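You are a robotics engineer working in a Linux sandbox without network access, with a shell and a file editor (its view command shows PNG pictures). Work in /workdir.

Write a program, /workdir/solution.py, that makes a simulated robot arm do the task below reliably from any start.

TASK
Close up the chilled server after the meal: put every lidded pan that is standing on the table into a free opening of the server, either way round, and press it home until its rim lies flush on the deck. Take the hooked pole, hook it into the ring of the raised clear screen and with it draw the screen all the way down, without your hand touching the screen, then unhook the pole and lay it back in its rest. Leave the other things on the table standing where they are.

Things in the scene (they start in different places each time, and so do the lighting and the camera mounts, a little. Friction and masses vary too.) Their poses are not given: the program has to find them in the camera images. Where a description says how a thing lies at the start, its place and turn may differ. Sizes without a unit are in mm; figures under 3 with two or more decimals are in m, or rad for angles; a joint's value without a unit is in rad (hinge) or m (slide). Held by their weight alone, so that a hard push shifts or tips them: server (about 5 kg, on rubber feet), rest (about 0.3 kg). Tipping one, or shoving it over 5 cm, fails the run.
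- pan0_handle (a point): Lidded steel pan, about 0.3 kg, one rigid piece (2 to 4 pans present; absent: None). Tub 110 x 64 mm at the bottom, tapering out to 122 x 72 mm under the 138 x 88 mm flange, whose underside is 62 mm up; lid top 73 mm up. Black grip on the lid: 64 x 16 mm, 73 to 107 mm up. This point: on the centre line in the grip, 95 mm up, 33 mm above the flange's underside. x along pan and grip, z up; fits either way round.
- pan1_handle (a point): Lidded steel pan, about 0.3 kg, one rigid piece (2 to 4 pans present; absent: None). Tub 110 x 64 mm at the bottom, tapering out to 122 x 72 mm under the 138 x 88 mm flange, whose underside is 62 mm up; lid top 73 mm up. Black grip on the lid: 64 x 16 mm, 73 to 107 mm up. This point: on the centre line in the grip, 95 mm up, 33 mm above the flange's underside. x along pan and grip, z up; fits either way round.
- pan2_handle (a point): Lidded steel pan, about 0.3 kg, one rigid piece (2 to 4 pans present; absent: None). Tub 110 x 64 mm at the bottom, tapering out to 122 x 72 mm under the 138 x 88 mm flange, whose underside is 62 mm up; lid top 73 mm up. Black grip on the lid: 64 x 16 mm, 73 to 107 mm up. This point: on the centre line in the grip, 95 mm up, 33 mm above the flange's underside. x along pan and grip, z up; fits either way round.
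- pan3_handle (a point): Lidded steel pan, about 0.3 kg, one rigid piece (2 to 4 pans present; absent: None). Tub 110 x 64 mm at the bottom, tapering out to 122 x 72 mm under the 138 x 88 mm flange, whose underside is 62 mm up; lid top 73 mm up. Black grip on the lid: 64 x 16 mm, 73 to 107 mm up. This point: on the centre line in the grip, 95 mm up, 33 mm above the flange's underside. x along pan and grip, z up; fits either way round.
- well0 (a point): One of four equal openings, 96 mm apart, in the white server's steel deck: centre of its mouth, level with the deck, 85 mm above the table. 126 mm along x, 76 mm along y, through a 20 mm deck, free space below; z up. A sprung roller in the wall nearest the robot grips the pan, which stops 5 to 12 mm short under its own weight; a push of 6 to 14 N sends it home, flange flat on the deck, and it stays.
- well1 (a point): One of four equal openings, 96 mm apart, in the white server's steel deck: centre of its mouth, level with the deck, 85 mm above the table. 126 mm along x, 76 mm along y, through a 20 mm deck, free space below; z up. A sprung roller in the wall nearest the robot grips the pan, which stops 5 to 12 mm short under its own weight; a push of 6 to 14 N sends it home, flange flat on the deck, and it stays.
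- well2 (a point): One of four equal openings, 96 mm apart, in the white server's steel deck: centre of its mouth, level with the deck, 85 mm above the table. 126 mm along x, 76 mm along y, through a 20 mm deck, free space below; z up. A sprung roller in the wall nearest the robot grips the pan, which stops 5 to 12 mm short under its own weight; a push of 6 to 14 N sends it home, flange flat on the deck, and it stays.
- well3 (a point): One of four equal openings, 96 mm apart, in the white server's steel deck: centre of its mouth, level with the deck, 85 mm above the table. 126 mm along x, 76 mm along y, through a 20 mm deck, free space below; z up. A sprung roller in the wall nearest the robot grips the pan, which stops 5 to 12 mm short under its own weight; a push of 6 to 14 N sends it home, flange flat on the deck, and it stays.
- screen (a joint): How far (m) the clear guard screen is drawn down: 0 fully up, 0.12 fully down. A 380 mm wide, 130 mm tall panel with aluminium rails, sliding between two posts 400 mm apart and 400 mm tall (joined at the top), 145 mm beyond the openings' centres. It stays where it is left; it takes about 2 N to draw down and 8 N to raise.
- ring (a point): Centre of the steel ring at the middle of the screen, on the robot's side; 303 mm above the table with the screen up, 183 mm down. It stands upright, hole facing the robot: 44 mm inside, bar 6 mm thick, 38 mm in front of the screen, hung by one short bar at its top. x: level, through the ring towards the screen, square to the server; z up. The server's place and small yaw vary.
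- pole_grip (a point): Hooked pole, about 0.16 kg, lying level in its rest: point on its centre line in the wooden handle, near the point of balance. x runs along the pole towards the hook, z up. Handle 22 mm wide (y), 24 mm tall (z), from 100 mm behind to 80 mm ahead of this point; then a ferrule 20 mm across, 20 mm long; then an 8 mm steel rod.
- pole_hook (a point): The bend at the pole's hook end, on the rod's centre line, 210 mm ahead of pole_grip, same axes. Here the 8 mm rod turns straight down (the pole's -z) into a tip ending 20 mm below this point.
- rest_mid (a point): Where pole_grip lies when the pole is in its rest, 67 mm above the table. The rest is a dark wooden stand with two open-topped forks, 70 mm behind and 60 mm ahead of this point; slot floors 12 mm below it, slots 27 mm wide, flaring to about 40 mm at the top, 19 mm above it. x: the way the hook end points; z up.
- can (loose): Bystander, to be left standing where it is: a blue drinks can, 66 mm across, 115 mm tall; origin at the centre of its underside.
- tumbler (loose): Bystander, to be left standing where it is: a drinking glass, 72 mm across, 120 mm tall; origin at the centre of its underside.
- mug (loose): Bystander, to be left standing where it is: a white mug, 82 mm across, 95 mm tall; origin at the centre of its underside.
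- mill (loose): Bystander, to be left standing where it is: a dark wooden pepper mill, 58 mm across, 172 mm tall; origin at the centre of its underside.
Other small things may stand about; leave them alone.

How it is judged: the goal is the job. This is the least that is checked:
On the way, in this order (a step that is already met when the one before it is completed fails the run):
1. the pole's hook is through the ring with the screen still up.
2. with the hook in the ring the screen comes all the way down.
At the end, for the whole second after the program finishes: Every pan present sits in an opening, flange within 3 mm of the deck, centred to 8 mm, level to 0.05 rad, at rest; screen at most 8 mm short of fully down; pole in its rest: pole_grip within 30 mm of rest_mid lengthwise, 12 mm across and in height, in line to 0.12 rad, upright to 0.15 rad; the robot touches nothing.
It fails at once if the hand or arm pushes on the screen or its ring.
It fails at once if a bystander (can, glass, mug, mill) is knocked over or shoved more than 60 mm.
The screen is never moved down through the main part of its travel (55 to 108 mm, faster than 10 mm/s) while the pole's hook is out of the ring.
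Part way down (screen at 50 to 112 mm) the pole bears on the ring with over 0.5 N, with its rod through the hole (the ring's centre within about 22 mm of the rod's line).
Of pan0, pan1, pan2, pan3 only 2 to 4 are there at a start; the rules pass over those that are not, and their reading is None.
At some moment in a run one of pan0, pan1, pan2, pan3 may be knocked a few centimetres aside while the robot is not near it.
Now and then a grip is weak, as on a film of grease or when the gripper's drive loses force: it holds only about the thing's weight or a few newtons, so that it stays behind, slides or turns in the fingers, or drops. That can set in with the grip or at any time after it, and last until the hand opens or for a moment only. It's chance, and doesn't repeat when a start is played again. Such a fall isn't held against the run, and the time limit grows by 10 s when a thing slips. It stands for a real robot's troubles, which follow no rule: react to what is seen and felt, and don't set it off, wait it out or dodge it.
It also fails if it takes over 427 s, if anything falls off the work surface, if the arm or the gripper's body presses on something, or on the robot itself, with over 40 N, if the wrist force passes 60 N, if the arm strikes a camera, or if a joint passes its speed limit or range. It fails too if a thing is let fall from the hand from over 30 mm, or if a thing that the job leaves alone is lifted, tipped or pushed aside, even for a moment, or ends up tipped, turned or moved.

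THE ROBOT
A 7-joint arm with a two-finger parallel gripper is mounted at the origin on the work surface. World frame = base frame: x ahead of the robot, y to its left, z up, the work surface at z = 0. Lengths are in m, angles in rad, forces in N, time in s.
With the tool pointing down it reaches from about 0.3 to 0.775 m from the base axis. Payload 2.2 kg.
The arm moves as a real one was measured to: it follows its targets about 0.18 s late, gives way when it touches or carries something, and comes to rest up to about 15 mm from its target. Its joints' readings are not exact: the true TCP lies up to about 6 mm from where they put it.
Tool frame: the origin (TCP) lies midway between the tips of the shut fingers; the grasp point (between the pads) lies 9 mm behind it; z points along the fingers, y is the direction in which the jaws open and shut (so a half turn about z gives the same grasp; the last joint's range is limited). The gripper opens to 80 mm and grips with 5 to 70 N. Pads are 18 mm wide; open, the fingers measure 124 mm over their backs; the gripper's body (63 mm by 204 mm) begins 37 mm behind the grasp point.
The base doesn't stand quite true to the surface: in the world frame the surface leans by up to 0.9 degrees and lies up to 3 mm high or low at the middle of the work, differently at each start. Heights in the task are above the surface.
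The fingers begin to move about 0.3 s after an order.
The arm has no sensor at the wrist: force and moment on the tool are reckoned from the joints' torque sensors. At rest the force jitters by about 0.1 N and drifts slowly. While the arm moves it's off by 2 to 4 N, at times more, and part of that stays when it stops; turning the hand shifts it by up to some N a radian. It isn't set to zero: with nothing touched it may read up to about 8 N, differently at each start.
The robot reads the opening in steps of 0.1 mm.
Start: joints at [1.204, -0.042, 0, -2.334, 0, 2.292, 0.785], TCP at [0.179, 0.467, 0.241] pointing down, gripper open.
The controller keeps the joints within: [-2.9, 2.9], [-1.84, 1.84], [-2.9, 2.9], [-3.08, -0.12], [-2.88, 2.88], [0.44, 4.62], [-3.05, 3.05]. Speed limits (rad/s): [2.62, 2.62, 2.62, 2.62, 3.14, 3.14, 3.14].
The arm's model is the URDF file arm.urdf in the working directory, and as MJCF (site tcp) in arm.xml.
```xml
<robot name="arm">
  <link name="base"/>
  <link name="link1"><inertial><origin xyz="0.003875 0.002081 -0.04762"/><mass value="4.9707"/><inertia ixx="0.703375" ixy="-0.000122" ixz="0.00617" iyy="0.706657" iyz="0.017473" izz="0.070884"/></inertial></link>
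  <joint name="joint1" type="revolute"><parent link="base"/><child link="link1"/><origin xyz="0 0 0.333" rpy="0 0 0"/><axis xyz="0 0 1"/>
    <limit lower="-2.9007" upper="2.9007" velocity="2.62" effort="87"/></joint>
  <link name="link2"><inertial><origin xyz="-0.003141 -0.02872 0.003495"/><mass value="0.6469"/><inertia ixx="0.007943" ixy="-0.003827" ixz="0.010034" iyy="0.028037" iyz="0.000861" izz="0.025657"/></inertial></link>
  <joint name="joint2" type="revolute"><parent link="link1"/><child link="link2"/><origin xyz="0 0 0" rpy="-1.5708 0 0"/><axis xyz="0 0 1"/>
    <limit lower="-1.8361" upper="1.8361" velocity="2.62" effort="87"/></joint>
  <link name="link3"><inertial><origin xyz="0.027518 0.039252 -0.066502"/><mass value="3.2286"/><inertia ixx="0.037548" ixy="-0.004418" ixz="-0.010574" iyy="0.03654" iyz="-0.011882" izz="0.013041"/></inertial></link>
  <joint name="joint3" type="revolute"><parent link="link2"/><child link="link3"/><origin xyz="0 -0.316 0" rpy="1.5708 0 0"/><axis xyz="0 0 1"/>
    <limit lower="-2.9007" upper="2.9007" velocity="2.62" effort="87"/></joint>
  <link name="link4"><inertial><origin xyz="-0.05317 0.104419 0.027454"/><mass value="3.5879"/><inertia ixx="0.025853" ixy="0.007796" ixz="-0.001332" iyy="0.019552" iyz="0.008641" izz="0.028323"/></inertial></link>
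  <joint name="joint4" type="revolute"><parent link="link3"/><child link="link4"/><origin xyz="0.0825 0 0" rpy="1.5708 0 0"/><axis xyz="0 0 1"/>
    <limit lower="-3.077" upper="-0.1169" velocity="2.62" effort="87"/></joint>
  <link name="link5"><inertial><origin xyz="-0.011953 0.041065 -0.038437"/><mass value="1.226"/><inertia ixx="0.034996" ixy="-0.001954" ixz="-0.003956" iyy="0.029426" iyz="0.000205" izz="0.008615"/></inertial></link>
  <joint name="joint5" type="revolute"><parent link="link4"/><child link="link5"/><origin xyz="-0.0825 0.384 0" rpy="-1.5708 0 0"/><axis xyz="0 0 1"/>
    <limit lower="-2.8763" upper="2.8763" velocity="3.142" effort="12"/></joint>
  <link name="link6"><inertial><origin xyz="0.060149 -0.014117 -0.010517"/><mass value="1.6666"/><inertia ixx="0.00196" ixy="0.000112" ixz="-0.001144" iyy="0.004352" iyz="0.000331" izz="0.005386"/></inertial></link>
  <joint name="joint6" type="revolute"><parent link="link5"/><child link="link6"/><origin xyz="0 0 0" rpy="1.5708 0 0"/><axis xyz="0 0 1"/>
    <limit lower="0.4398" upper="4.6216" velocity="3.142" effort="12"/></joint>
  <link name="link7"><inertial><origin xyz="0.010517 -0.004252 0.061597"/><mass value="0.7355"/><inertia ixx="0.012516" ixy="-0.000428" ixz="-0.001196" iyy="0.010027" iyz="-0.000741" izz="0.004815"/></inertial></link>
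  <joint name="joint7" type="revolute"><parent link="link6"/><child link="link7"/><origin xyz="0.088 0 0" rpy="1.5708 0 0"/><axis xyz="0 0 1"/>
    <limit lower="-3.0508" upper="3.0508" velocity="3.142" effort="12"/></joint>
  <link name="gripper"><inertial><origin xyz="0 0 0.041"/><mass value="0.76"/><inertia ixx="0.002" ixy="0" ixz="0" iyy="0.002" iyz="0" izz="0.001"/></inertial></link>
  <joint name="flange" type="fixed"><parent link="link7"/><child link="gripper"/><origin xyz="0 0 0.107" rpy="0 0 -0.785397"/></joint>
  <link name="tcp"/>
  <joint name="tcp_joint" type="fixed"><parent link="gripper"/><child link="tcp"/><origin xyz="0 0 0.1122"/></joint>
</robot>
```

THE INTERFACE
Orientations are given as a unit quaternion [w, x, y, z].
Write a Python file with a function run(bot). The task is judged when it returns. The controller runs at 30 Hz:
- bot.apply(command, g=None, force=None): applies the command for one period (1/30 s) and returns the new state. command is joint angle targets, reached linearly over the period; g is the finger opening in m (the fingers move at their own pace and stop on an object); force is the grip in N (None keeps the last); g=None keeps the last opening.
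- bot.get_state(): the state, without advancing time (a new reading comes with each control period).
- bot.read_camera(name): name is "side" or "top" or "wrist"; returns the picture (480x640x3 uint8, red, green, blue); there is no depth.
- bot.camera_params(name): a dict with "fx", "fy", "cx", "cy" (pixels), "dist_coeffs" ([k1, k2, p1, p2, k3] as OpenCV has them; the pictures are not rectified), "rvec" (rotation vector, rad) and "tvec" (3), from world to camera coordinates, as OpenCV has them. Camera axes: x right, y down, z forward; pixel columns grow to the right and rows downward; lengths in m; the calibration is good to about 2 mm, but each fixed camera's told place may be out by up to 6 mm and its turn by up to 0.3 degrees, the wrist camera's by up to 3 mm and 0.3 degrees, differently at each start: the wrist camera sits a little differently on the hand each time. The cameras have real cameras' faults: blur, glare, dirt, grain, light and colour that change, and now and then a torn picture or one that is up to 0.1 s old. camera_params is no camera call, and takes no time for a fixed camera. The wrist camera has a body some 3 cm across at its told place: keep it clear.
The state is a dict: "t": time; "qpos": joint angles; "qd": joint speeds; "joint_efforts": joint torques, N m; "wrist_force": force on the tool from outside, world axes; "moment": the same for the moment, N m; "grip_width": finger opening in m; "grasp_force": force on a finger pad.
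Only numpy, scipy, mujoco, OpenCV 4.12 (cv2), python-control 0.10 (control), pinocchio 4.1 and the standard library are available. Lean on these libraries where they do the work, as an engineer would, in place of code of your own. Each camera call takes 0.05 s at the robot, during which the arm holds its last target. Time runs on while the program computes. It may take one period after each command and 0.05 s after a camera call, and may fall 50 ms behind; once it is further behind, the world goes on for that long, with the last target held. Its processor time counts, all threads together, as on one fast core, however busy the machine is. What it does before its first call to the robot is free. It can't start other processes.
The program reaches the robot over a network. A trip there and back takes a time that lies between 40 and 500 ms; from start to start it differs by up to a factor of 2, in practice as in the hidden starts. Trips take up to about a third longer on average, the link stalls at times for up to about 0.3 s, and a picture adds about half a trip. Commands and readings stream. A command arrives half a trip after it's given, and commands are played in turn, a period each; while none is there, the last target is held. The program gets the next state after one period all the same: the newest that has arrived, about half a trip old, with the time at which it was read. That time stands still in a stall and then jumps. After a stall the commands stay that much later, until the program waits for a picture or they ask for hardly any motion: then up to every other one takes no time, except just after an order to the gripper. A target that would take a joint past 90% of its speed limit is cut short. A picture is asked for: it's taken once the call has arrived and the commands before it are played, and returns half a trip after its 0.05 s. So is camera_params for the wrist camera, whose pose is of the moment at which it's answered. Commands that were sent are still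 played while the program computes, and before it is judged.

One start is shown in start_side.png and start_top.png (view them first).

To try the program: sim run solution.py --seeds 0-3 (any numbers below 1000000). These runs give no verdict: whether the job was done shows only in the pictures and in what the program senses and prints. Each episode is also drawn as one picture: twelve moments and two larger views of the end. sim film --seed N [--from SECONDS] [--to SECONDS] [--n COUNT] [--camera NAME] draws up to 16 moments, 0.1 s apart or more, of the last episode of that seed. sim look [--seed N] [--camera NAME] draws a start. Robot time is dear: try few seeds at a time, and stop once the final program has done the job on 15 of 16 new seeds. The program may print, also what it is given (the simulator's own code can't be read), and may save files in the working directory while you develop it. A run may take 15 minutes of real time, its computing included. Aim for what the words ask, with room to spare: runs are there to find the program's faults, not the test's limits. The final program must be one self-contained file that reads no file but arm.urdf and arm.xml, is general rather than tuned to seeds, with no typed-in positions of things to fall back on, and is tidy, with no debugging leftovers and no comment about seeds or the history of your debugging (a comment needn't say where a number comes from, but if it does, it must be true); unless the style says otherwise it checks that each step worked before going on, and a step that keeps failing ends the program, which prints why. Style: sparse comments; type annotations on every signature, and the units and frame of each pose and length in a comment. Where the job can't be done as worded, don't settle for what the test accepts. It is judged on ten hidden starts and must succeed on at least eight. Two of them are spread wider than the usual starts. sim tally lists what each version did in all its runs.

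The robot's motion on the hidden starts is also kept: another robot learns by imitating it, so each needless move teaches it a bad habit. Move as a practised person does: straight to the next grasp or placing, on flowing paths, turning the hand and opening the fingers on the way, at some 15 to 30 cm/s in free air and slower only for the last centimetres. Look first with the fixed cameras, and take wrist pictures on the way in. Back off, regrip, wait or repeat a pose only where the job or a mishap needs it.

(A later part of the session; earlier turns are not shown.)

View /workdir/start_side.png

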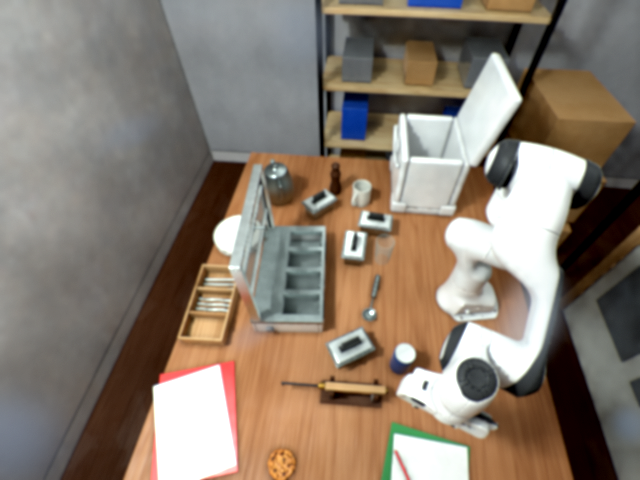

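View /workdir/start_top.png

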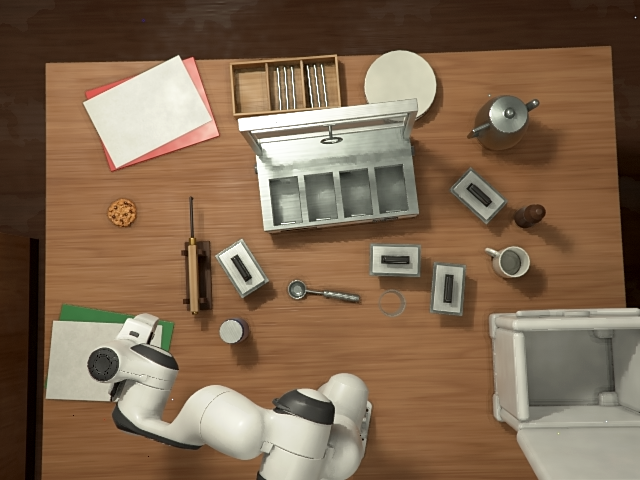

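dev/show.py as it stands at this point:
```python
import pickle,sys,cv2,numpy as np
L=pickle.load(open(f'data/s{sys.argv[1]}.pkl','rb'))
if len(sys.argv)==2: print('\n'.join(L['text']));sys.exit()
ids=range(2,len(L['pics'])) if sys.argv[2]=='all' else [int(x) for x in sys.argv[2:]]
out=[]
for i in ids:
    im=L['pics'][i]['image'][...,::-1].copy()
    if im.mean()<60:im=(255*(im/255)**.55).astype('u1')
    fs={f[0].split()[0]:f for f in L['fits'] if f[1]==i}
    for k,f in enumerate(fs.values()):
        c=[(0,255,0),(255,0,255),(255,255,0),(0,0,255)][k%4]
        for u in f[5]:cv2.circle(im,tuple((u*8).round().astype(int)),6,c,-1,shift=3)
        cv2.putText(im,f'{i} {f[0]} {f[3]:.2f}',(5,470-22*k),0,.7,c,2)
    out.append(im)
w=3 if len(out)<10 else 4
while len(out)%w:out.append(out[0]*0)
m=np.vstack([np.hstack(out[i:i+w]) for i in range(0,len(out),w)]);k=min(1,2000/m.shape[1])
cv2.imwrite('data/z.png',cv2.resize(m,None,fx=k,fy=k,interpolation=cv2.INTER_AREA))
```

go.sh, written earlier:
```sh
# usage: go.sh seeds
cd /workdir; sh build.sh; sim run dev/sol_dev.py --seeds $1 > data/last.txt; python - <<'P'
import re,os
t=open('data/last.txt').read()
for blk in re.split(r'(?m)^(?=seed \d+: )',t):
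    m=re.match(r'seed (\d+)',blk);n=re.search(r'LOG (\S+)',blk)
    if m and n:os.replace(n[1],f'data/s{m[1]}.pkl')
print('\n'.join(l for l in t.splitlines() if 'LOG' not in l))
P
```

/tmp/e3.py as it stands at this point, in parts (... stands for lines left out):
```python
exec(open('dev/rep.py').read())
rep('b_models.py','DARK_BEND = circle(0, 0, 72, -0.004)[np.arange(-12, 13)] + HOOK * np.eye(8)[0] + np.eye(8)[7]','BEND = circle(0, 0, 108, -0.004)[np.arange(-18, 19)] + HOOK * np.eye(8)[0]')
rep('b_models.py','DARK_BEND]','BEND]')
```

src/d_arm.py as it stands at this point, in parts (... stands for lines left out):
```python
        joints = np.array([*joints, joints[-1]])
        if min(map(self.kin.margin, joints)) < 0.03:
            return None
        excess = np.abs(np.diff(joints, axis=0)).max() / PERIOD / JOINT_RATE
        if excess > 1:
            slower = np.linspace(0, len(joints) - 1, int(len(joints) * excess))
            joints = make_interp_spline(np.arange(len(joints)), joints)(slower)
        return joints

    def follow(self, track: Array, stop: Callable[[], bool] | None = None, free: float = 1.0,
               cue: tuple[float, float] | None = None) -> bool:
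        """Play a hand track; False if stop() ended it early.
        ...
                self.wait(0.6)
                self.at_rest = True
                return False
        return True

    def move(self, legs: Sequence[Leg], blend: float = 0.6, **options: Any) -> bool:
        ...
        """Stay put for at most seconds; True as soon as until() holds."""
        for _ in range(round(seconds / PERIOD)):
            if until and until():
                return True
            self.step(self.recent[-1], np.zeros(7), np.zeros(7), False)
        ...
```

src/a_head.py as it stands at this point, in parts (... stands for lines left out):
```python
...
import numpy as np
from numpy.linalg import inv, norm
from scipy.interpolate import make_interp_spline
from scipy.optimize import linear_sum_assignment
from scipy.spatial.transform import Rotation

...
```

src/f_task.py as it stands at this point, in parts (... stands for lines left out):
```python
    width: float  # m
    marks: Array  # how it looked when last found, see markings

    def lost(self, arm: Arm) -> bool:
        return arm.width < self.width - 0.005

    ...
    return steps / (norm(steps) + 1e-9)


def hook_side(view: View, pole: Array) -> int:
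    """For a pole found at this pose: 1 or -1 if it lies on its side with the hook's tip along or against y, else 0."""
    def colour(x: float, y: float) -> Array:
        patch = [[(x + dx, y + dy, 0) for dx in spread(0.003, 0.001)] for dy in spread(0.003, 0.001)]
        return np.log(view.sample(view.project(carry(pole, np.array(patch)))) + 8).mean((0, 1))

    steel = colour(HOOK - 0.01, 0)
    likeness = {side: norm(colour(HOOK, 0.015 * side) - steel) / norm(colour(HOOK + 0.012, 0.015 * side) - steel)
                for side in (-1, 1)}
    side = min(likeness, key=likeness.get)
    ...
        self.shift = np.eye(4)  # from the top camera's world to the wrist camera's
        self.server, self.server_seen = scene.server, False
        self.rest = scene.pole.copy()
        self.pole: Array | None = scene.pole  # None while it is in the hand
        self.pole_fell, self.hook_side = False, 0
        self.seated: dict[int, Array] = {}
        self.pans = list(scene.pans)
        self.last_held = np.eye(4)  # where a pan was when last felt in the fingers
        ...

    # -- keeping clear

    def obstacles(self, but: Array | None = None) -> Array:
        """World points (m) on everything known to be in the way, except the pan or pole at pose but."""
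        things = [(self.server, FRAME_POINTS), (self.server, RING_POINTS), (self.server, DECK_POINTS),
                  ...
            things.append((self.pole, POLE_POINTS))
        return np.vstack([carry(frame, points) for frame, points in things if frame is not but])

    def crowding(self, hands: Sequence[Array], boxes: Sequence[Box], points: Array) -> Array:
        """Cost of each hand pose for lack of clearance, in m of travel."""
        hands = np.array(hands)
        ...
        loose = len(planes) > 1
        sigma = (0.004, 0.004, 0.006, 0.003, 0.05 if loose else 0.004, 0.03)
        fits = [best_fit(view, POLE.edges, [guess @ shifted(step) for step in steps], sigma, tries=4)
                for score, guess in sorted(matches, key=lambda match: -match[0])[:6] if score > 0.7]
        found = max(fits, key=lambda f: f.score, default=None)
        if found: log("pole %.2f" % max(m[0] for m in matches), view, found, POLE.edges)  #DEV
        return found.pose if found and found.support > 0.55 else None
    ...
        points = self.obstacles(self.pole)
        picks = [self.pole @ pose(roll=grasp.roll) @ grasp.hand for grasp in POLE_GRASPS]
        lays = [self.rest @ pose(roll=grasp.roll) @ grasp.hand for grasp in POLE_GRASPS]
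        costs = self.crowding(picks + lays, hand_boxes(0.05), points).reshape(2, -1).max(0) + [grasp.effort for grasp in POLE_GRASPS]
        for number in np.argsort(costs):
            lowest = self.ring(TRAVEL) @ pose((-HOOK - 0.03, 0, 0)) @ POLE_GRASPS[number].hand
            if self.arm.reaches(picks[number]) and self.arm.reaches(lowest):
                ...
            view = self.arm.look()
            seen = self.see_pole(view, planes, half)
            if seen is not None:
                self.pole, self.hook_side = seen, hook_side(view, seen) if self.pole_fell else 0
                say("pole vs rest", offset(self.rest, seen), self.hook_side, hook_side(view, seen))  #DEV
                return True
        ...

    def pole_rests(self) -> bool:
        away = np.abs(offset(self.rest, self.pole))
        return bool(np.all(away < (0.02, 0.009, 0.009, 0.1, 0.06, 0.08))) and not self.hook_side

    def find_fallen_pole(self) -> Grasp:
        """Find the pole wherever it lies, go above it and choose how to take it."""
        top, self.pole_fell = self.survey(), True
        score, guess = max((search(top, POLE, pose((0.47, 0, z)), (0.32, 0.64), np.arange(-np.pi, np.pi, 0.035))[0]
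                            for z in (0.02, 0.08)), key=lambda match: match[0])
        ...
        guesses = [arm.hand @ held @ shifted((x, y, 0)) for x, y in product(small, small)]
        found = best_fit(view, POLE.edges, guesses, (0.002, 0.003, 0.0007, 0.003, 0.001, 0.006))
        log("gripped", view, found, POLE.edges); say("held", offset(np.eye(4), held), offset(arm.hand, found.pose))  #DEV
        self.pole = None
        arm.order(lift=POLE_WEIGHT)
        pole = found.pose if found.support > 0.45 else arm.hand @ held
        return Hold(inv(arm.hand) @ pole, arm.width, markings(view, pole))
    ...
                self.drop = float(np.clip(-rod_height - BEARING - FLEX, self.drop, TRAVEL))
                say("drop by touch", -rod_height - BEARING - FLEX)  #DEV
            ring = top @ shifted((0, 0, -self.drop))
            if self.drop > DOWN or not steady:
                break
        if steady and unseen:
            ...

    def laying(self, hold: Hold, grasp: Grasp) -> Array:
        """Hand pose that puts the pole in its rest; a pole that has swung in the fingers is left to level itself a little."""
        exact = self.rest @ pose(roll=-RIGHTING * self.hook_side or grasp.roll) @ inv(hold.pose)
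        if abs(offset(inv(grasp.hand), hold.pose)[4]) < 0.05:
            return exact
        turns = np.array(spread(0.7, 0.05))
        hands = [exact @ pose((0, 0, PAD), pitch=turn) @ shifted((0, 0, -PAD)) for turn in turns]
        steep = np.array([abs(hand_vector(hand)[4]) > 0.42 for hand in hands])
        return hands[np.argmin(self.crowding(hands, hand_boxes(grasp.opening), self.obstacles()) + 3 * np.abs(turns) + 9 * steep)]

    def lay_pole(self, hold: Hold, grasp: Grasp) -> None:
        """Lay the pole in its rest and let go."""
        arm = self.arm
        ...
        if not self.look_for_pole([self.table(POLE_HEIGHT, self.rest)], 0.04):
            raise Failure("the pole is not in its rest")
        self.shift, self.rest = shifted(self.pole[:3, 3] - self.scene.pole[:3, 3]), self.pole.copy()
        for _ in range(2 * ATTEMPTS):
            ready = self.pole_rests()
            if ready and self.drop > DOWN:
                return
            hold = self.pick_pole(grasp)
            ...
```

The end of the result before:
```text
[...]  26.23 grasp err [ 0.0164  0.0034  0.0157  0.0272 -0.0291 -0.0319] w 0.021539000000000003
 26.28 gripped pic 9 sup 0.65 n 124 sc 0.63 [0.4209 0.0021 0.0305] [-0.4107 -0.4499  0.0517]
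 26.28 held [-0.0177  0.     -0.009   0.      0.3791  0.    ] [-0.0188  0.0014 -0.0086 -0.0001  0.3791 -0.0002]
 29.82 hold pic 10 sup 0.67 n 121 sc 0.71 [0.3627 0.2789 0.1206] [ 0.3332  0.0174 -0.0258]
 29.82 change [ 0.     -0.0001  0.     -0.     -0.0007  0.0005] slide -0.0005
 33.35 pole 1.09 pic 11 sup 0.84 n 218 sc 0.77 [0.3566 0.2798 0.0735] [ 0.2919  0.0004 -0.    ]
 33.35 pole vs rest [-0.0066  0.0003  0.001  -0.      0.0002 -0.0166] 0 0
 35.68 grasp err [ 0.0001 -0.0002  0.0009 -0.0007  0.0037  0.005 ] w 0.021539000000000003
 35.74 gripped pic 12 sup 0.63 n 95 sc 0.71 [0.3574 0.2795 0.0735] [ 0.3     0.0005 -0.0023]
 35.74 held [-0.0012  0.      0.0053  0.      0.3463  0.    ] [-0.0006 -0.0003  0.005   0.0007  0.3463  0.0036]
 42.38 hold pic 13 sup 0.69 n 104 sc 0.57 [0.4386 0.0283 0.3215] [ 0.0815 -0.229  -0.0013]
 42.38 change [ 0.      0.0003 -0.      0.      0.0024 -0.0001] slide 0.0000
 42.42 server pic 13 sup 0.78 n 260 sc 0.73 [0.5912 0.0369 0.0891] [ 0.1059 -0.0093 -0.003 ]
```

```bash
cd /workdir && python dev/show.py 34 9 10 12 14 16 17 20 22 23; cp data/z.png data/z2.png; python dev/show.py 35 8 9 11
```

View /workdir/data/z2.png

View /workdir/data/z.png

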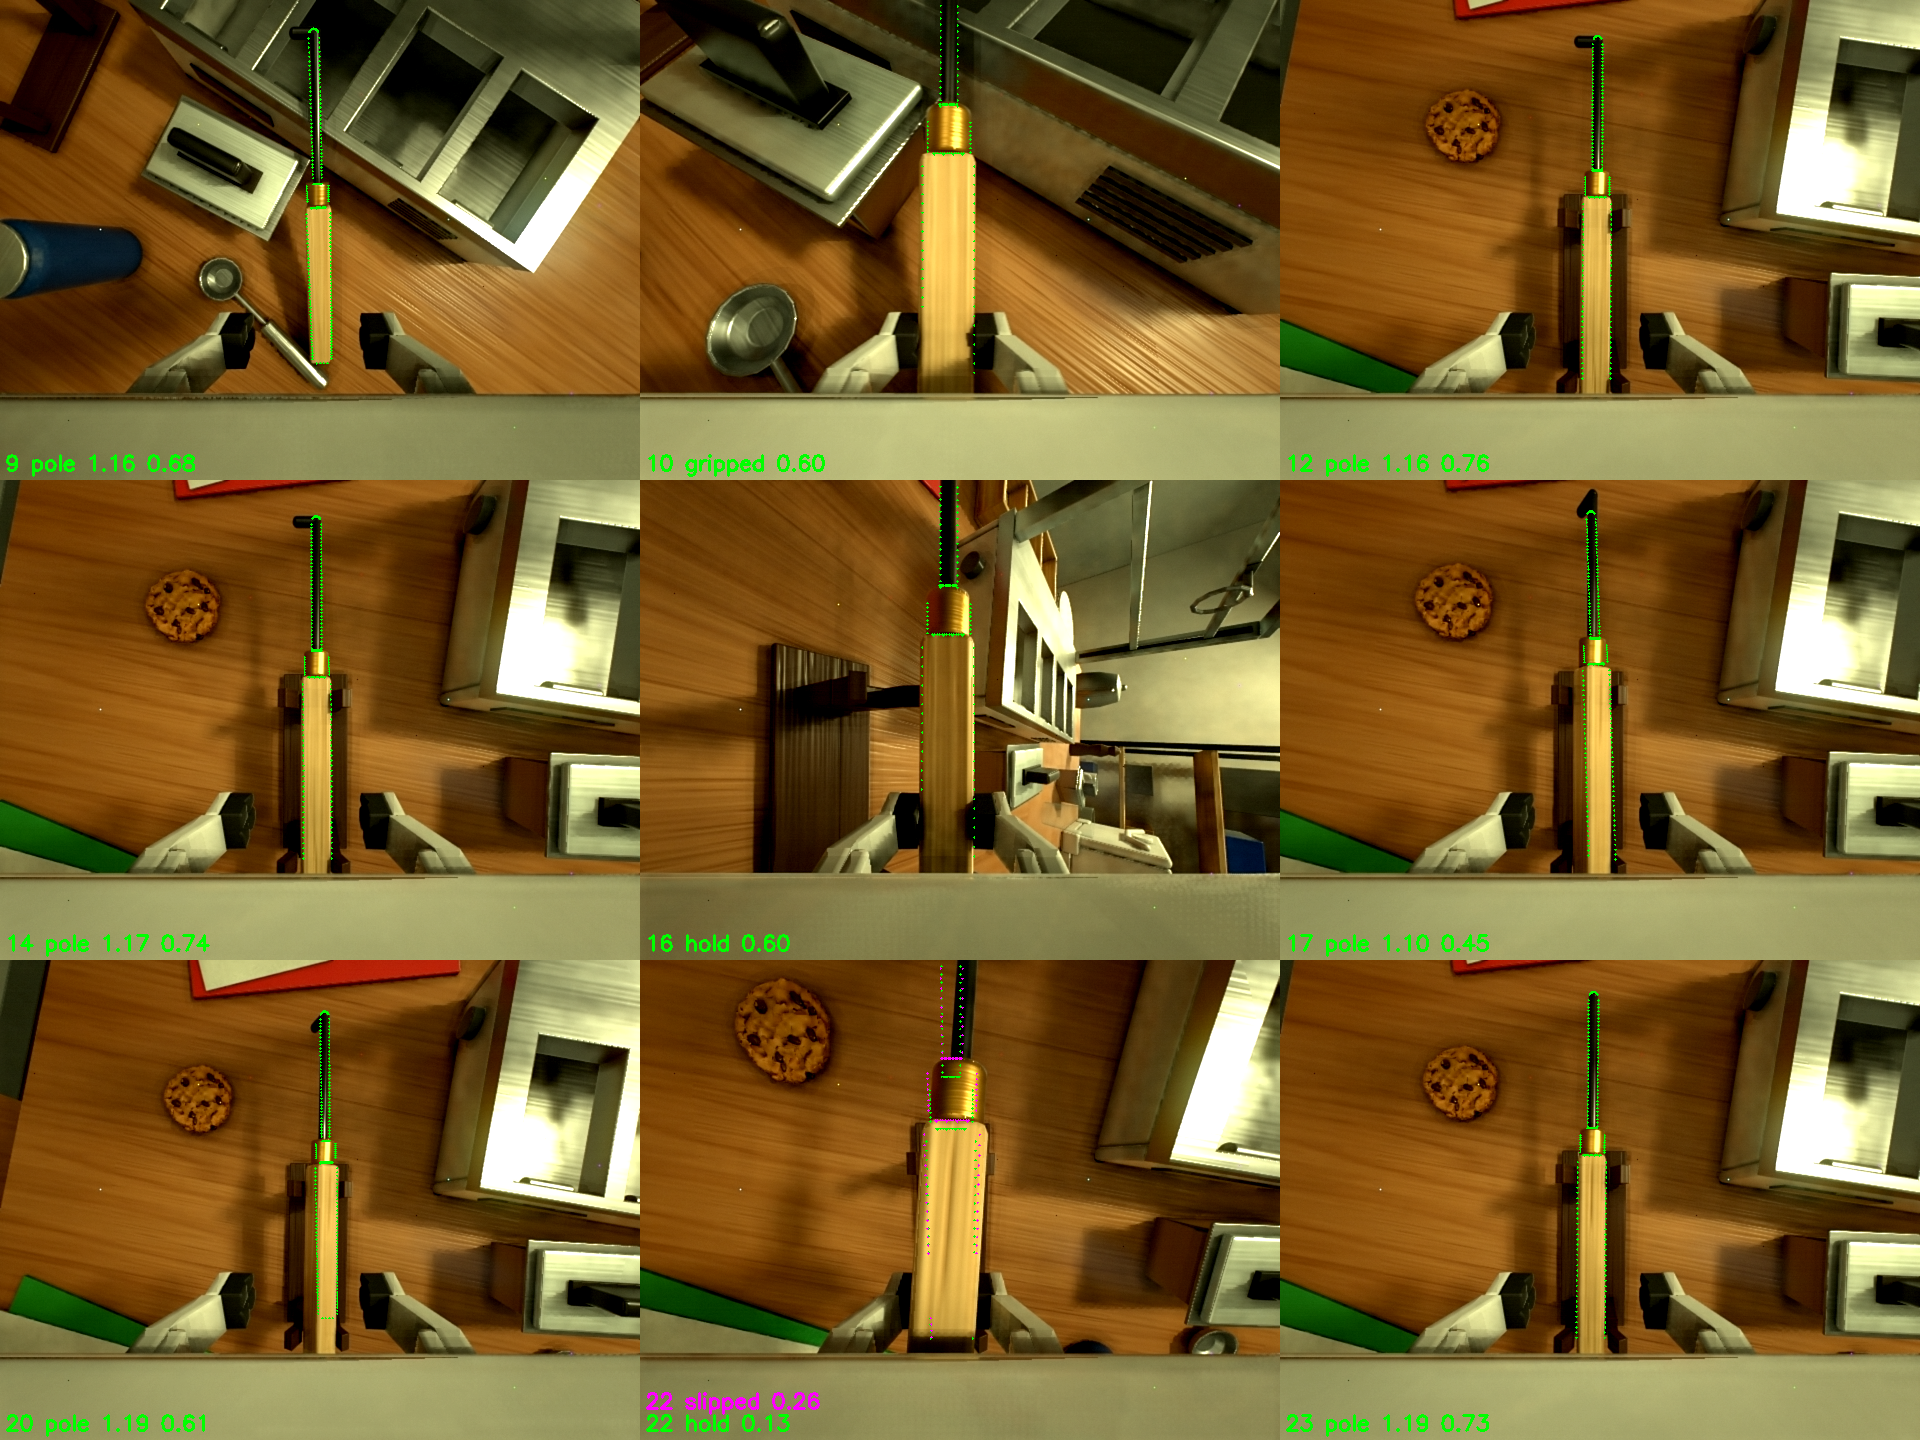

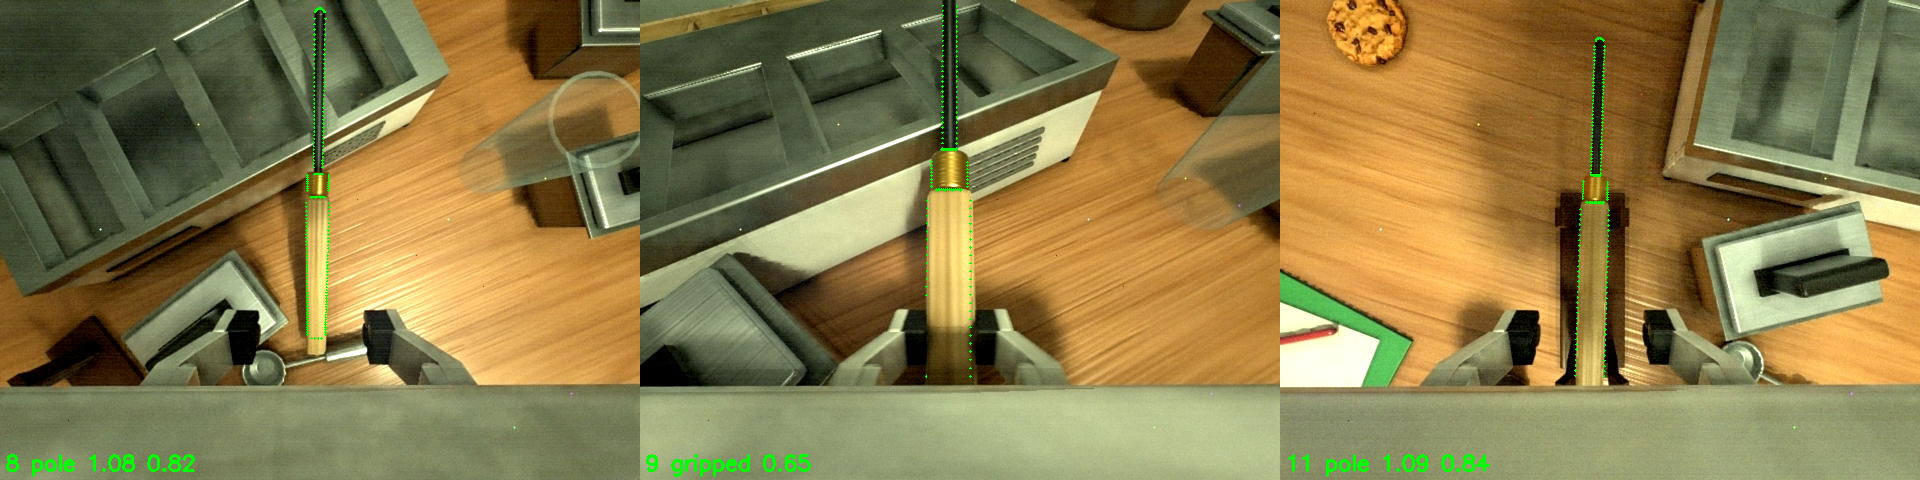

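```bash
cd /workdir && cat > /tmp/e6.py <<'E'
exec(open('dev/rep.py').read())
between('d_arm.py','''        excess = np.abs(np.diff''','''        return joints

    def follow''','''        excess = np.abs(np.diff(joints, axis=0)).max(1) / PERIOD / JOINT_RATE
        if excess.max() > 1:
            periods = uniform_filter1d(maximum_filter1d(np.maximum(excess, 1), 9), 9)
            clock = np.r_[0, np.cumsum(periods)]
            joints = make_interp_spline(clock, joints)(np.linspace(0, clock[-1], round(clock[-1]) + 1))
''')
rep('a_head.py','from scipy.optimize','from scipy.ndimage import maximum_filter1d, uniform_filter1d\nfrom scipy.optimize')
between('f_task.py','    def obstacles','    def crowding','''    def obstacles(self, *but: Array) -> Array:
        """World points (m) on everything known to be in the way, except the things whose poses are given."""
        things = [(self.server, FRAME_POINTS), (self.server, RING_POINTS), (self.server, DECK_POINTS),
                  (self.rest, FORK_POINTS), (self.pole, POLE_POINTS), (self.shift, self.scene.loose_points()),
                  *((pan, PAN_POINTS) for pan in (*self.pans, *self.seated.values()))]
        return np.vstack([carry(frame, points) for frame, points in things if not any(frame is other for other in but)])

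''')
rep('f_task.py','''        self.pole: Array | None = scene.pole  # None while it is in the hand
        self.pole_fell, self.hook_side = False, 0
''','''        self.pole = scene.pole  # where it was last seen lying
        self.tip_side = 1  # see tip_side
''')
rep('f_task.py','''        self.pole = None
''','')
between('f_task.py','def hook_side','    def colour','''def tip_side(view: View, pole: Array) -> int:
    """If the pole at this pose lies on its side: 1 for the hook's tip along y, -1 for against."""
''')
between('f_task.py','    likeness = {','class Job','''    return min((-1, 1), key=lambda side: norm(colour(HOOK, 0.015 * side) - steel)
               / norm(colour(HOOK + 0.012, 0.015 * side) - steel))


''')
between('f_task.py','                self.pole, self.hook_side =','                return True','''                self.pole, self.tip_side = seen, tip_side(view, seen)
                say("pole vs rest", offset(self.rest, seen))  #DEV
''')
rep('f_task.py',' and not self.hook_side','')
rep('f_task.py','top, self.pole_fell = self.survey(), True','top = self.survey()')
rep('f_task.py','''    def lost(self, arm: Arm)''','''    @property
    def on_side(self) -> bool:
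        """The handle is 2 mm taller than it is wide."""
        return self.width > 0.023

    def lost(self, arm: Arm)''')
rep('f_task.py','''[:6] if score > 0.7]
        found = max(fits, key''','''[:12] if score > 0.7]
        tail = shifted((-0.1, 0, 0))
        above_table = [f for f in fits if (inv(self.server) @ f.pose @ tail)[2, 3] > 0.002 - DECK_HEIGHT]
        found = max(above_table, key''')
rep('f_task.py','''.max(0) + [grasp.effort for grasp in POLE_GRASPS]
''','''.max(0)
        costs += [grasp.effort + 3 * max(0, tilt_of(pick) - 0.42) for grasp, pick in zip(POLE_GRASPS, picks)]
''')
rep('f_task.py','roll=-RIGHTING * self.hook_side or grasp.roll','roll=-RIGHTING * self.tip_side if hold.on_side else grasp.roll')
rep('f_task.py','hand_boxes(grasp.opening), self.obstacles()) + 3','hand_boxes(grasp.opening), self.obstacles(self.pole)) + 3')
between('f_task.py','    def lay_pole','    def work','''    def lay_pole(self, hold: Hold, grasp: Grasp) -> bool:
        """Lay the pole in its rest and let go; False if it is lost on the way."""
        arm = self.arm
        boxes, place = [*hand_boxes(arm.width), *placed(hold.pose, POLE_BODY)], self.laying(hold, grasp)
        if hold.on_side and self.crowding([place], boxes[:4], self.obstacles(self.pole, self.rest))[0] > 1:
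            raise Failure("there is no room to turn the fallen pole upright")
        if not hold.lost(arm) and self.travel(raised(place, 0.05), self.floor() + 0.045, boxes, self.obstacles(self.pole),
                                              stop=lambda: hold.lost(arm)):
            self.check_hold(arm.look(), hold)
            if not hold.lost(arm):
                place = self.laying(hold, grasp)
                arm.move([(raised(place, 0.035), 0.1), (raised(place, 0.01), 0.08), (raised(place, -0.001), 0.05)], 0.4, free=0.4)
        laid = not hold.lost(arm)
        self.pole = self.rest.copy()
        arm.release(grasp.opening)
        if laid and hold.on_side:
            arm.move([(arm.here @ shifted((0, 0, 0.04)), 0.1)], 0.3)
        return laid

    def close_screen(self, grasp: Grasp) -> None:
        """From above the pole in its rest: draw the screen down with it and put it back."""
        for _ in range(2 * ATTEMPTS):
            ready = self.pole_rests()
            hold = self.pick_pole(grasp)
            if hold is not None and ready and not hold.on_side and self.drop < DOWN:
                ring = self.hook_ring(hold)
                if ring is not None:
                    self.draw_screen(hold, ring)
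            laid = hold is not None and self.lay_pole(hold, grasp)
            self.hover_over_pole(self.rest, grasp)
            if laid and hold.on_side:
                continue  # it lies half turned in the forks, and the next grip squares it
            if not self.look_for_pole([self.rest], 0.04):
                grasp = self.find_fallen_pole()
            elif laid and self.pole_rests() and self.drop >= DOWN:
                return
        raise Failure("the screen will not come down" if self.drop < DOWN else "the pole will not stay in its rest")

''')
between('f_task.py','''        for _ in range(2 * ATTEMPTS):
            ready = self.pole_rests()
            if ready and''','def run(','''        self.close_screen(grasp)


''')
rep('f_task.py','self.drop > DOWN','self.drop >= DOWN')
E
python /tmp/e6.py; touch data/faults/{drop_1_6.2_nopans,grease_1_1.5_nopans,grease_1_5.0_nopans,weak_1_6.5_nopans}; sh go.sh 32-35; for s in 32 33 34 35; do echo == $s; python dev/show.py $s | grep -vE "grasp err| held |server" | cut -c1-150; done
```

```text
seed 32: ran (85.87 s, 3.86 s of it while the program computed)
  peaks (forces smoothed over 0.04 s; joint_speed as a share of its limit): {'wrist_N': 8.62, 'joint_speed': 0.51}
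  printed:
    FAULT grease_1_5.0_nopans
    The pole slipped in the fingers
    The pole slipped in the fingers
    Done: pans seated, screen down, pole in its rest
seed 33: ran (12.44 s, 0.75 s of it while the program computed)
  peaks (forces smoothed over 0.04 s; joint_speed as a share of its limit): {'wrist_N': 2.48, 'joint_speed': 0.52}
  printed:
    FAULT weak_1_6.5_nopans
    Stopped: the hook will not go through the ring
seed 34: ran (34.41 s, 4.77 s of it while the program computed)
  peaks (forces smoothed over 0.04 s; joint_speed as a share of its limit): {'wrist_N': 9.68, 'joint_speed': 0.46}
  printed:
    FAULT grease_1_1.5_nopans
    The pole slipped in the fingers
    Stopped: the pole has fallen where it cannot be found
seed 35: ran (37.53 s, 3.51 s of it while the program computed)
  peaks (forces smoothed over 0.04 s; joint_speed as a share of its limit): {'wrist_N': 10.8, 'joint_speed': 0.68}
  printed:
    FAULT drop_1_6.2_nopans
    Done: pans seated, screen down, pole in its rest
seed 32 drawn, picture: /workdir/pics/film_68_32.png
seed 33 drawn, picture: /workdir/pics/film_68_33.png
seed 34 drawn, picture: /workdir/pics/film_68_34.png
seed 35 drawn, picture: /workdir/pics/film_68_35.png
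4 run
== 32
  1.54 pole grasp [ 0.0031  0.     -0.0055  0.     -0.35    0.    ] 0 [0.0213]
  4.46 pole 1.09 pic 3 sup 0.78 n 201 sc 0.79 [0.406  0.4458 0.0768] [ 0.3064 -0.0005  0.    ]
  4.46 pole vs rest [ 0.0034 -0.0105  0.0098  0.     -0.0005  0.0364]
  6.60 gripped pic 4 sup 0.58 n 86 sc 0.66 [0.4046 0.4454 0.0766] [ 0.3022 -0.0005 -0.0019]
 10.07 hold pic 5 sup 0.61 n 90 sc 0.61 [0.447  0.0549 0.3199] [-0.0261 -0.2191 -0.0009]
 10.07 change [ 0.     -0.     -0.      0.      0.0043  0.0004] slide 0.0000
 10.10 screen 0.0157 pic 5 sup 0.55 n 88 sc 0.57 [0.7035 0.0387 0.2978] [-0.0206 -0.0124 -0.0065]
 11.11 FAULT now
 12.18 hold pic 6 sup 0.62 n 94 sc 0.58 [0.5113 0.0432 0.3037] [-0.0212 -0.0098 -0.0078]
 12.18 change [ 0.     -0.0003 -0.     -0.      0.0054 -0.0005] slide 0.0000
 12.18 hook vs ring [ 0.0179  0.0004  0.0078 -0.0013  0.0026 -0.0006]
 15.52 hold pic 7 sup 0.38 n 62 sc 0.27 [0.5116 0.0421 0.1995] [-0.0218 -0.0039 -0.0078]
 15.52 change [-0.0002 -0.0001 -0.0001 -0.      0.0069 -0.0004] slide 0.0075
 15.73 slipped pic 7 sup 0.46 n 60 sc 0.67 [0.5158 0.042  0.1963] [-0.0161 -0.4389 -0.0085]
 15.73 slip [ 0.004  -0.0001 -0.0034  0.0005 -0.428   0.0017]
 15.78 screen 0.1205 pic 7 sup 0.31 n 41 sc 0.43 [0.7037 0.0395 0.1922] [-0.0192 -0.0146 -0.0037]
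 15.78 drop by touch 0.045889505608008765
 20.93 hold pic 8 sup 0.55 n 69 sc 0.67 [0.4146 0.4349 0.1366] [0.3012 0.0076 0.0035]
 20.93 change [-0.0003  0.0001 -0.0001 -0.      0.0061 -0.0002] slide 0.0000
 24.48 pole 1.02 pic 9 sup 0.76 n 200 sc 0.77 [0.4089 0.4423 0.0781] [ 0.2975  0.     -0.    ]
 24.48 pole vs rest [-0.004   0.0078 -0.0079 -0.      0.0005 -0.0089]
 26.78 gripped pic 10 sup 0.52 n 74 sc 0.65 [0.4086 0.4409 0.0779] [ 0.2997  0.     -0.0038]
 33.30 hold pic 11 sup 0.35 n 52 sc 0.38 [0.4151 0.4349 0.1357] [ 0.302   0.0069 -0.001 ]
 33.30 change [-0.0001 -0.0008 -0.      0.      0.0034 -0.0012] slide -0.0030
 33.49 slipped pic 11 sup 0.75 n 119 sc 0.75 [0.416  0.4365 0.1277] [ 0.2992  0.063  -0.0015]
 33.49 slip [ 0.0013  0.0004 -0.008  -0.0004  0.0596 -0.0039]
 36.69 pole 1.05 pic 12 sup 0.80 n 207 sc 0.79 [0.4131 0.4366 0.0768] [0.2938 0.0001 0.    ]
 36.69 pole vs rest [-0.0017  0.0011 -0.0092  0.      0.0006 -0.0126]
 38.94 gripped pic 13 sup 0.62 n 94 sc 0.68 [0.4122 0.4358 0.0766] [ 0.2948  0.0002 -0.0001]
 42.66 pole 0.99 pic 14 sup 0.80 n 207 sc 0.77 [0.4097 0.4357 0.0764] [ 0.3123 -0.0006  0.    ]
 42.66 pole vs rest [-0.0052  0.0013 -0.0096  0.     -0.0001  0.0059]
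 44.91 gripped pic 15 sup 0.61 n 93 sc 0.69 [0.4085 0.4349 0.0762] [ 0.3119 -0.0006  0.    ]
 47.10 hold pic 16 sup 0.65 n 99 sc 0.65 [0.415  0.4353 0.1374] [ 0.3064  0.0023 -0.0016]
 47.10 change [ 0.     -0.0001 -0.      0.0001  0.0034  0.0013] slide 0.0000
 50.38 pole 1.06 pic 17 sup 0.80 n 207 sc 0.78 [0.4142 0.4367 0.0773] [ 0.3009 -0.      0.    ]
 50.38 pole vs rest [-0.0006  0.0009 -0.0086  0.      0.0004 -0.0055]
 52.66 gripped pic 18 sup 0.45 n 68 sc 0.66 [0.4126 0.4368 0.0772] [ 0.2991 -0.      0.0003]
 55.99 hold pic 19 sup 0.56 n 87 sc 0.57 [0.4521 0.0461 0.282 ] [-0.0187 -0.2213 -0.0005]
 55.99 change [ 0.     -0.     -0.      0.      0.0049  0.    ] slide 0.0000
 55.99 screen 0.0337 pic 19 sup 0.57 n 80 sc 0.59 [0.7023 0.0403 0.2798] [-0.019  -0.0169 -0.005 ]
 58.14 hold pic 20 sup 0.59 n 93 sc 0.58 [0.509  0.0451 0.2861] [-0.0176 -0.0129 -0.0057]
 58.14 change [ 0.      0.     -0.     -0.      0.0037  0.0001] slide 0.0000
 58.14 hook vs ring [ 0.0168  0.0014  0.0088 -0.0007  0.004   0.0015]
 61.48 hold pic 21 sup 0.59 n 93 sc 0.51 [0.5104 0.0439 0.2   ] [-0.018  -0.0143 -0.0059]
 61.48 change [ 0.0001 -0.     -0.     -0.      0.0021  0.0003] slide 0.0000
 61.53 screen 0.1213 pic 21 sup 0.63 n 84 sc 0.76 [0.7036 0.0389 0.1934] [-0.0236 -0.0249 -0.0057]
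 65.66 hold pic 22 sup 0.56 n 89 sc 0.68 [0.4163 0.4347 0.1369] [0.3036 0.0024 0.0015]
 65.66 change [ 0.0001 -0.0001  0.      0.      0.0019  0.0004] slide 0.0000
 68.90 pole 1.06 pic 23 sup 0.79 n 207 sc 0.79 [0.4163 0.4351 0.0769] [ 0.3035 -0.0001  0.    ]
 68.90 pole vs rest [ 0.0009 -0.0013 -0.0091  0.      0.0004 -0.0029]
 71.17 gripped pic 24 sup 0.62 n 94 sc 0.69 [0.4152 0.4346 0.0766] [ 0.3045 -0.      0.0011]
 73.19 hold pic 25 sup 0.68 n 104 sc 0.69 [0.4152 0.4356 0.1372] [ 0.3059  0.0049 -0.0002]
 73.19 change [ 0.     -0.0001 -0.      0.      0.0051  0.0009] slide 0.0000
 76.58 pole 1.07 pic 26 sup 0.79 n 207 sc 0.79 [0.4161 0.4347 0.0768] [ 0.3051 -0.     -0.    ]
 76.58 pole vs rest [ 0.0005 -0.0016 -0.0091 -0.      0.0004 -0.0013]
 78.83 gripped pic 27 sup 0.59 n 89 sc 0.68 [0.4144 0.4352 0.0767] [0.3029 0.     0.0001]
 80.99 hold pic 28 sup 0.61 n 95 sc 0.68 [0.4148 0.4356 0.1373] [ 0.3084  0.0034 -0.0017]
 80.99 change [ 0.0001 -0.0001 -0.      0.      0.0041  0.0009] slide 0.0000
 84.34 pole 1.06 pic 29 sup 0.79 n 204 sc 0.79 [0.4148 0.4338 0.0777] [ 0.3071 -0.0001  0.    ]
 84.34 pole vs rest [-0.0009 -0.0021 -0.0083  0.      0.0004  0.0007]
== 33
  1.41 pole grasp [ 0.0031  0.     -0.0055  0.     -0.35    0.    ] 0 [0.0213]
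  4.08 pole 1.18 pic 3 sup 0.84 n 218 sc 0.79 [0.3733 0.3834 0.0693] [ 0.218  -0.0007 -0.    ]
  4.08 pole vs rest [ 0.0039  0.0028  0.0023 -0.     -0.0008  0.038 ]
  6.22 gripped pic 4 sup 0.72 n 106 sc 0.69 [0.3725 0.3825 0.0691] [ 0.2147 -0.0007 -0.0002]
  9.34 hold pic 5 sup 0.74 n 110 sc 0.62 [0.3876 0.0866 0.3204] [ 0.0497 -0.1429 -0.0016]
  9.34 change [ 0.0001 -0.0001 -0.      0.      0.0014  0.0007] slide 0.0000
  9.39 screen 0.0068 pic 5 sup 0.41 n 54 sc 0.50 [0.6484 0.1035 0.3009] [ 0.0644 -0.0012 -0.007 ]
  9.89 hold pic 6 sup 0.75 n 112 sc 0.63 [0.3877 0.0866 0.3204] [ 0.0511 -0.1417 -0.0022]
  9.89 change [ 0.0001 -0.     -0.      0.      0.0012  0.0008] slide 0.0000
  9.89 screen 0.0067 pic 6 sup 0.42 n 58 sc 0.51 [0.6485 0.1043 0.3012] [ 0.0641 -0.0015 -0.0063]
 10.46 hold pic 7 sup 0.76 n 114 sc 0.63 [0.3877 0.0866 0.3204] [ 0.0517 -0.1407 -0.0022]
 10.46 change [ 0.0001 -0.     -0.      0.      0.0009  0.0006] slide 0.0000
 10.46 screen 0.0067 pic 7 sup 0.43 n 59 sc 0.51 [0.6484 0.1043 0.3012] [ 0.0641 -0.0016 -0.0061]
 10.97 hold pic 8 sup 0.76 n 115 sc 0.63 [0.3878 0.0866 0.3203] [ 0.0524 -0.1397 -0.0023]
 10.97 change [ 0.     -0.     -0.      0.      0.0011  0.0006] slide 0.0000
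 10.97 screen 0.0067 pic 8 sup 0.45 n 60 sc 0.50 [0.6484 0.1043 0.3012] [ 0.0641 -0.0017 -0.0062]
== 34
  1.57 pole grasp [ 0.0031  0.     -0.0055  0.     -0.35    0.    ] 0 [0.0213]
  4.31 pole 1.19 pic 3 sup 0.76 n 197 sc 0.75 [0.4123 0.4176 0.0706] [0.2056 0.0001 0.0001]
  4.31 pole vs rest [0.0016 0.0099 0.0036 0.0001 0.0001 0.0256]
  6.53 gripped pic 4 sup 0.59 n 84 sc 0.67 [0.411  0.4179 0.0707] [ 0.2025  0.0001 -0.0006]
  7.49 FAULT now
  9.73 hold pic 5 sup 0.59 n 87 sc 0.45 [0.4367 0.0753 0.32  ] [ 0.0237 -0.2228 -0.0008]
  9.73 change [ 0.      0.0001 -0.     -0.      0.001  -0.0008] slide 0.0000
  9.81 screen 0.0110 pic 5 sup 0.69 n 115 sc 0.56 [0.6887 0.0919 0.295 ] [ 0.0476 -0.0077 -0.0107]
 11.81 hold pic 6 sup 0.58 n 88 sc 0.51 [0.4962 0.0836 0.3019] [ 0.0471 -0.0071 -0.0122]
 11.81 change [-0.      0.0001 -0.     -0.      0.0003 -0.0003] slide 0.0000
 11.81 hook vs ring [ 0.0175  0.0007  0.0083 -0.0014  0.0007 -0.0005]
 15.14 hold pic 7 sup 0.31 n 47 sc 0.25 [0.4971 0.0808 0.1931] [ 0.0445 -0.0085 -0.0118]
 15.14 change [ 0.0002 -0.0009  0.      0.     -0.002  -0.002 ] slide 0.0060
 15.21 slipped pic 7 sup 0.72 n 95 sc 0.70 [0.502  0.0819 0.1887] [ 0.0535 -0.5167 -0.0127]
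 15.21 slip [ 0.0051 -0.     -0.0044  0.001  -0.5103  0.0006]
 15.21 screen 0.1204 pic 7 sup 0.52 n 68 sc 0.49 [0.6887 0.0925 0.1851] [ 0.0482 -0.0088 -0.0023]
 26.54 fallen pole 1.0839133262634277 [ 0.5475  0.19    0.02   -0.4816  0.      0.    ]
 26.54 pole grasp [ 0.0231  0.     -0.0055  0.     -0.35    0.    ] 0 [-0.0075]
 30.94 pole 0.99 pic 11 sup 0.42 n 78 sc 0.68 [0.5348 0.1807 0.1067] [-0.5205 -0.4974  0.0198]
 32.96 pole 0.99 pic 12 sup 0.47 n 88 sc 0.65 [0.5339 0.1806 0.1067] [-0.52   -0.492   0.0196]
== 35
  1.17 pole grasp [ 0.0031  0.     -0.0055  0.     -0.35    0.    ] 0 [0.021]
  3.88 pole 1.13 pic 3 sup 0.83 n 216 sc 0.79 [0.363  0.2815 0.0725] [ 0.3085  0.0002 -0.    ]
  3.88 pole vs rest [ 0.0002 -0.0011  0.0055 -0.      0.0002  0.0385]
  5.85 gripped pic 4 sup 0.55 n 84 sc 0.69 [0.3604 0.28   0.0722] [0.3054 0.0003 0.0012]
  8.70 hold pic 5 sup 0.66 n 100 sc 0.57 [0.4396 0.0281 0.3196] [ 0.0756 -0.2247 -0.0023]
  8.70 change [ 0.0001  0.0002 -0.     -0.      0.0023 -0.0004] slide 0.0000
  8.78 screen 0.0004 pic 5 sup 0.55 n 88 sc 0.64 [0.6952 0.0493 0.3075] [ 0.1071 -0.0101 -0.0011]
 10.67 hold pic 6 sup 0.55 n 85 sc 0.59 [0.504  0.0289 0.3138] [ 0.1053 -0.0092 -0.0045]
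 10.67 change [ 0.0001  0.0001 -0.     -0.      0.0027 -0.0005] slide 0.0000
 10.67 hook vs ring [ 0.0179 -0.0003  0.008  -0.0034  0.001  -0.0017]
 11.70 FAULT now
 13.50 screen 0.1235 pic 7 sup 0.40 n 22 sc 0.27 [0.6949 0.0503 0.1834] [ 0.1115 -0.0099  0.0021]
 13.50 drop by touch 0.12533503821278835
 16.34 pole 0.71 pic 8 sup 0.43 n 117 sc 0.23 [0.3595 0.2471 0.0788] [ 0.1217  0.0001 -0.    ]
 20.02 fallen pole 1.135520577430725 [0.4125 0.0125 0.02   0.0784 0.     0.    ]
 20.02 pole grasp [ 0.0031  0.     -0.0055  0.     -0.35    0.    ] 0 [0.03]
 24.75 pole 1.07 pic 11 sup 0.73 n 212 sc 0.57 [0.4207 0.0084 0.051 ] [ 0.0655 -0.399   0.0066]
 24.75 pole vs rest [-0.036  -0.2749 -0.0253 -0.0419 -0.398  -0.2385]
 24.75 pole grasp [ 0.     0.    -0.006  0.     0.     0.   ] 0 [0.03]
 27.92 gripped pic 12 sup 0.71 n 102 sc 0.68 [0.418  0.0117 0.0498] [ 0.0606 -0.3989  0.0246]
 32.82 hold pic 13 sup 0.82 n 115 sc 0.71 [0.3721 0.2797 0.1269] [ 0.3102  0.0024 -0.001 ]
 32.82 change [-0.     -0.0001 -0.      0.      0.0037  0.0012] slide -0.0005
 36.10 pole 1.13 pic 14 sup 0.81 n 216 sc 0.78 [0.3689 0.2806 0.0726] [ 0.3039  0.0005 -0.    ]
 36.10 pole vs rest [-0.0027  0.0003 -0.0037 -0.      0.0002 -0.0046]
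```

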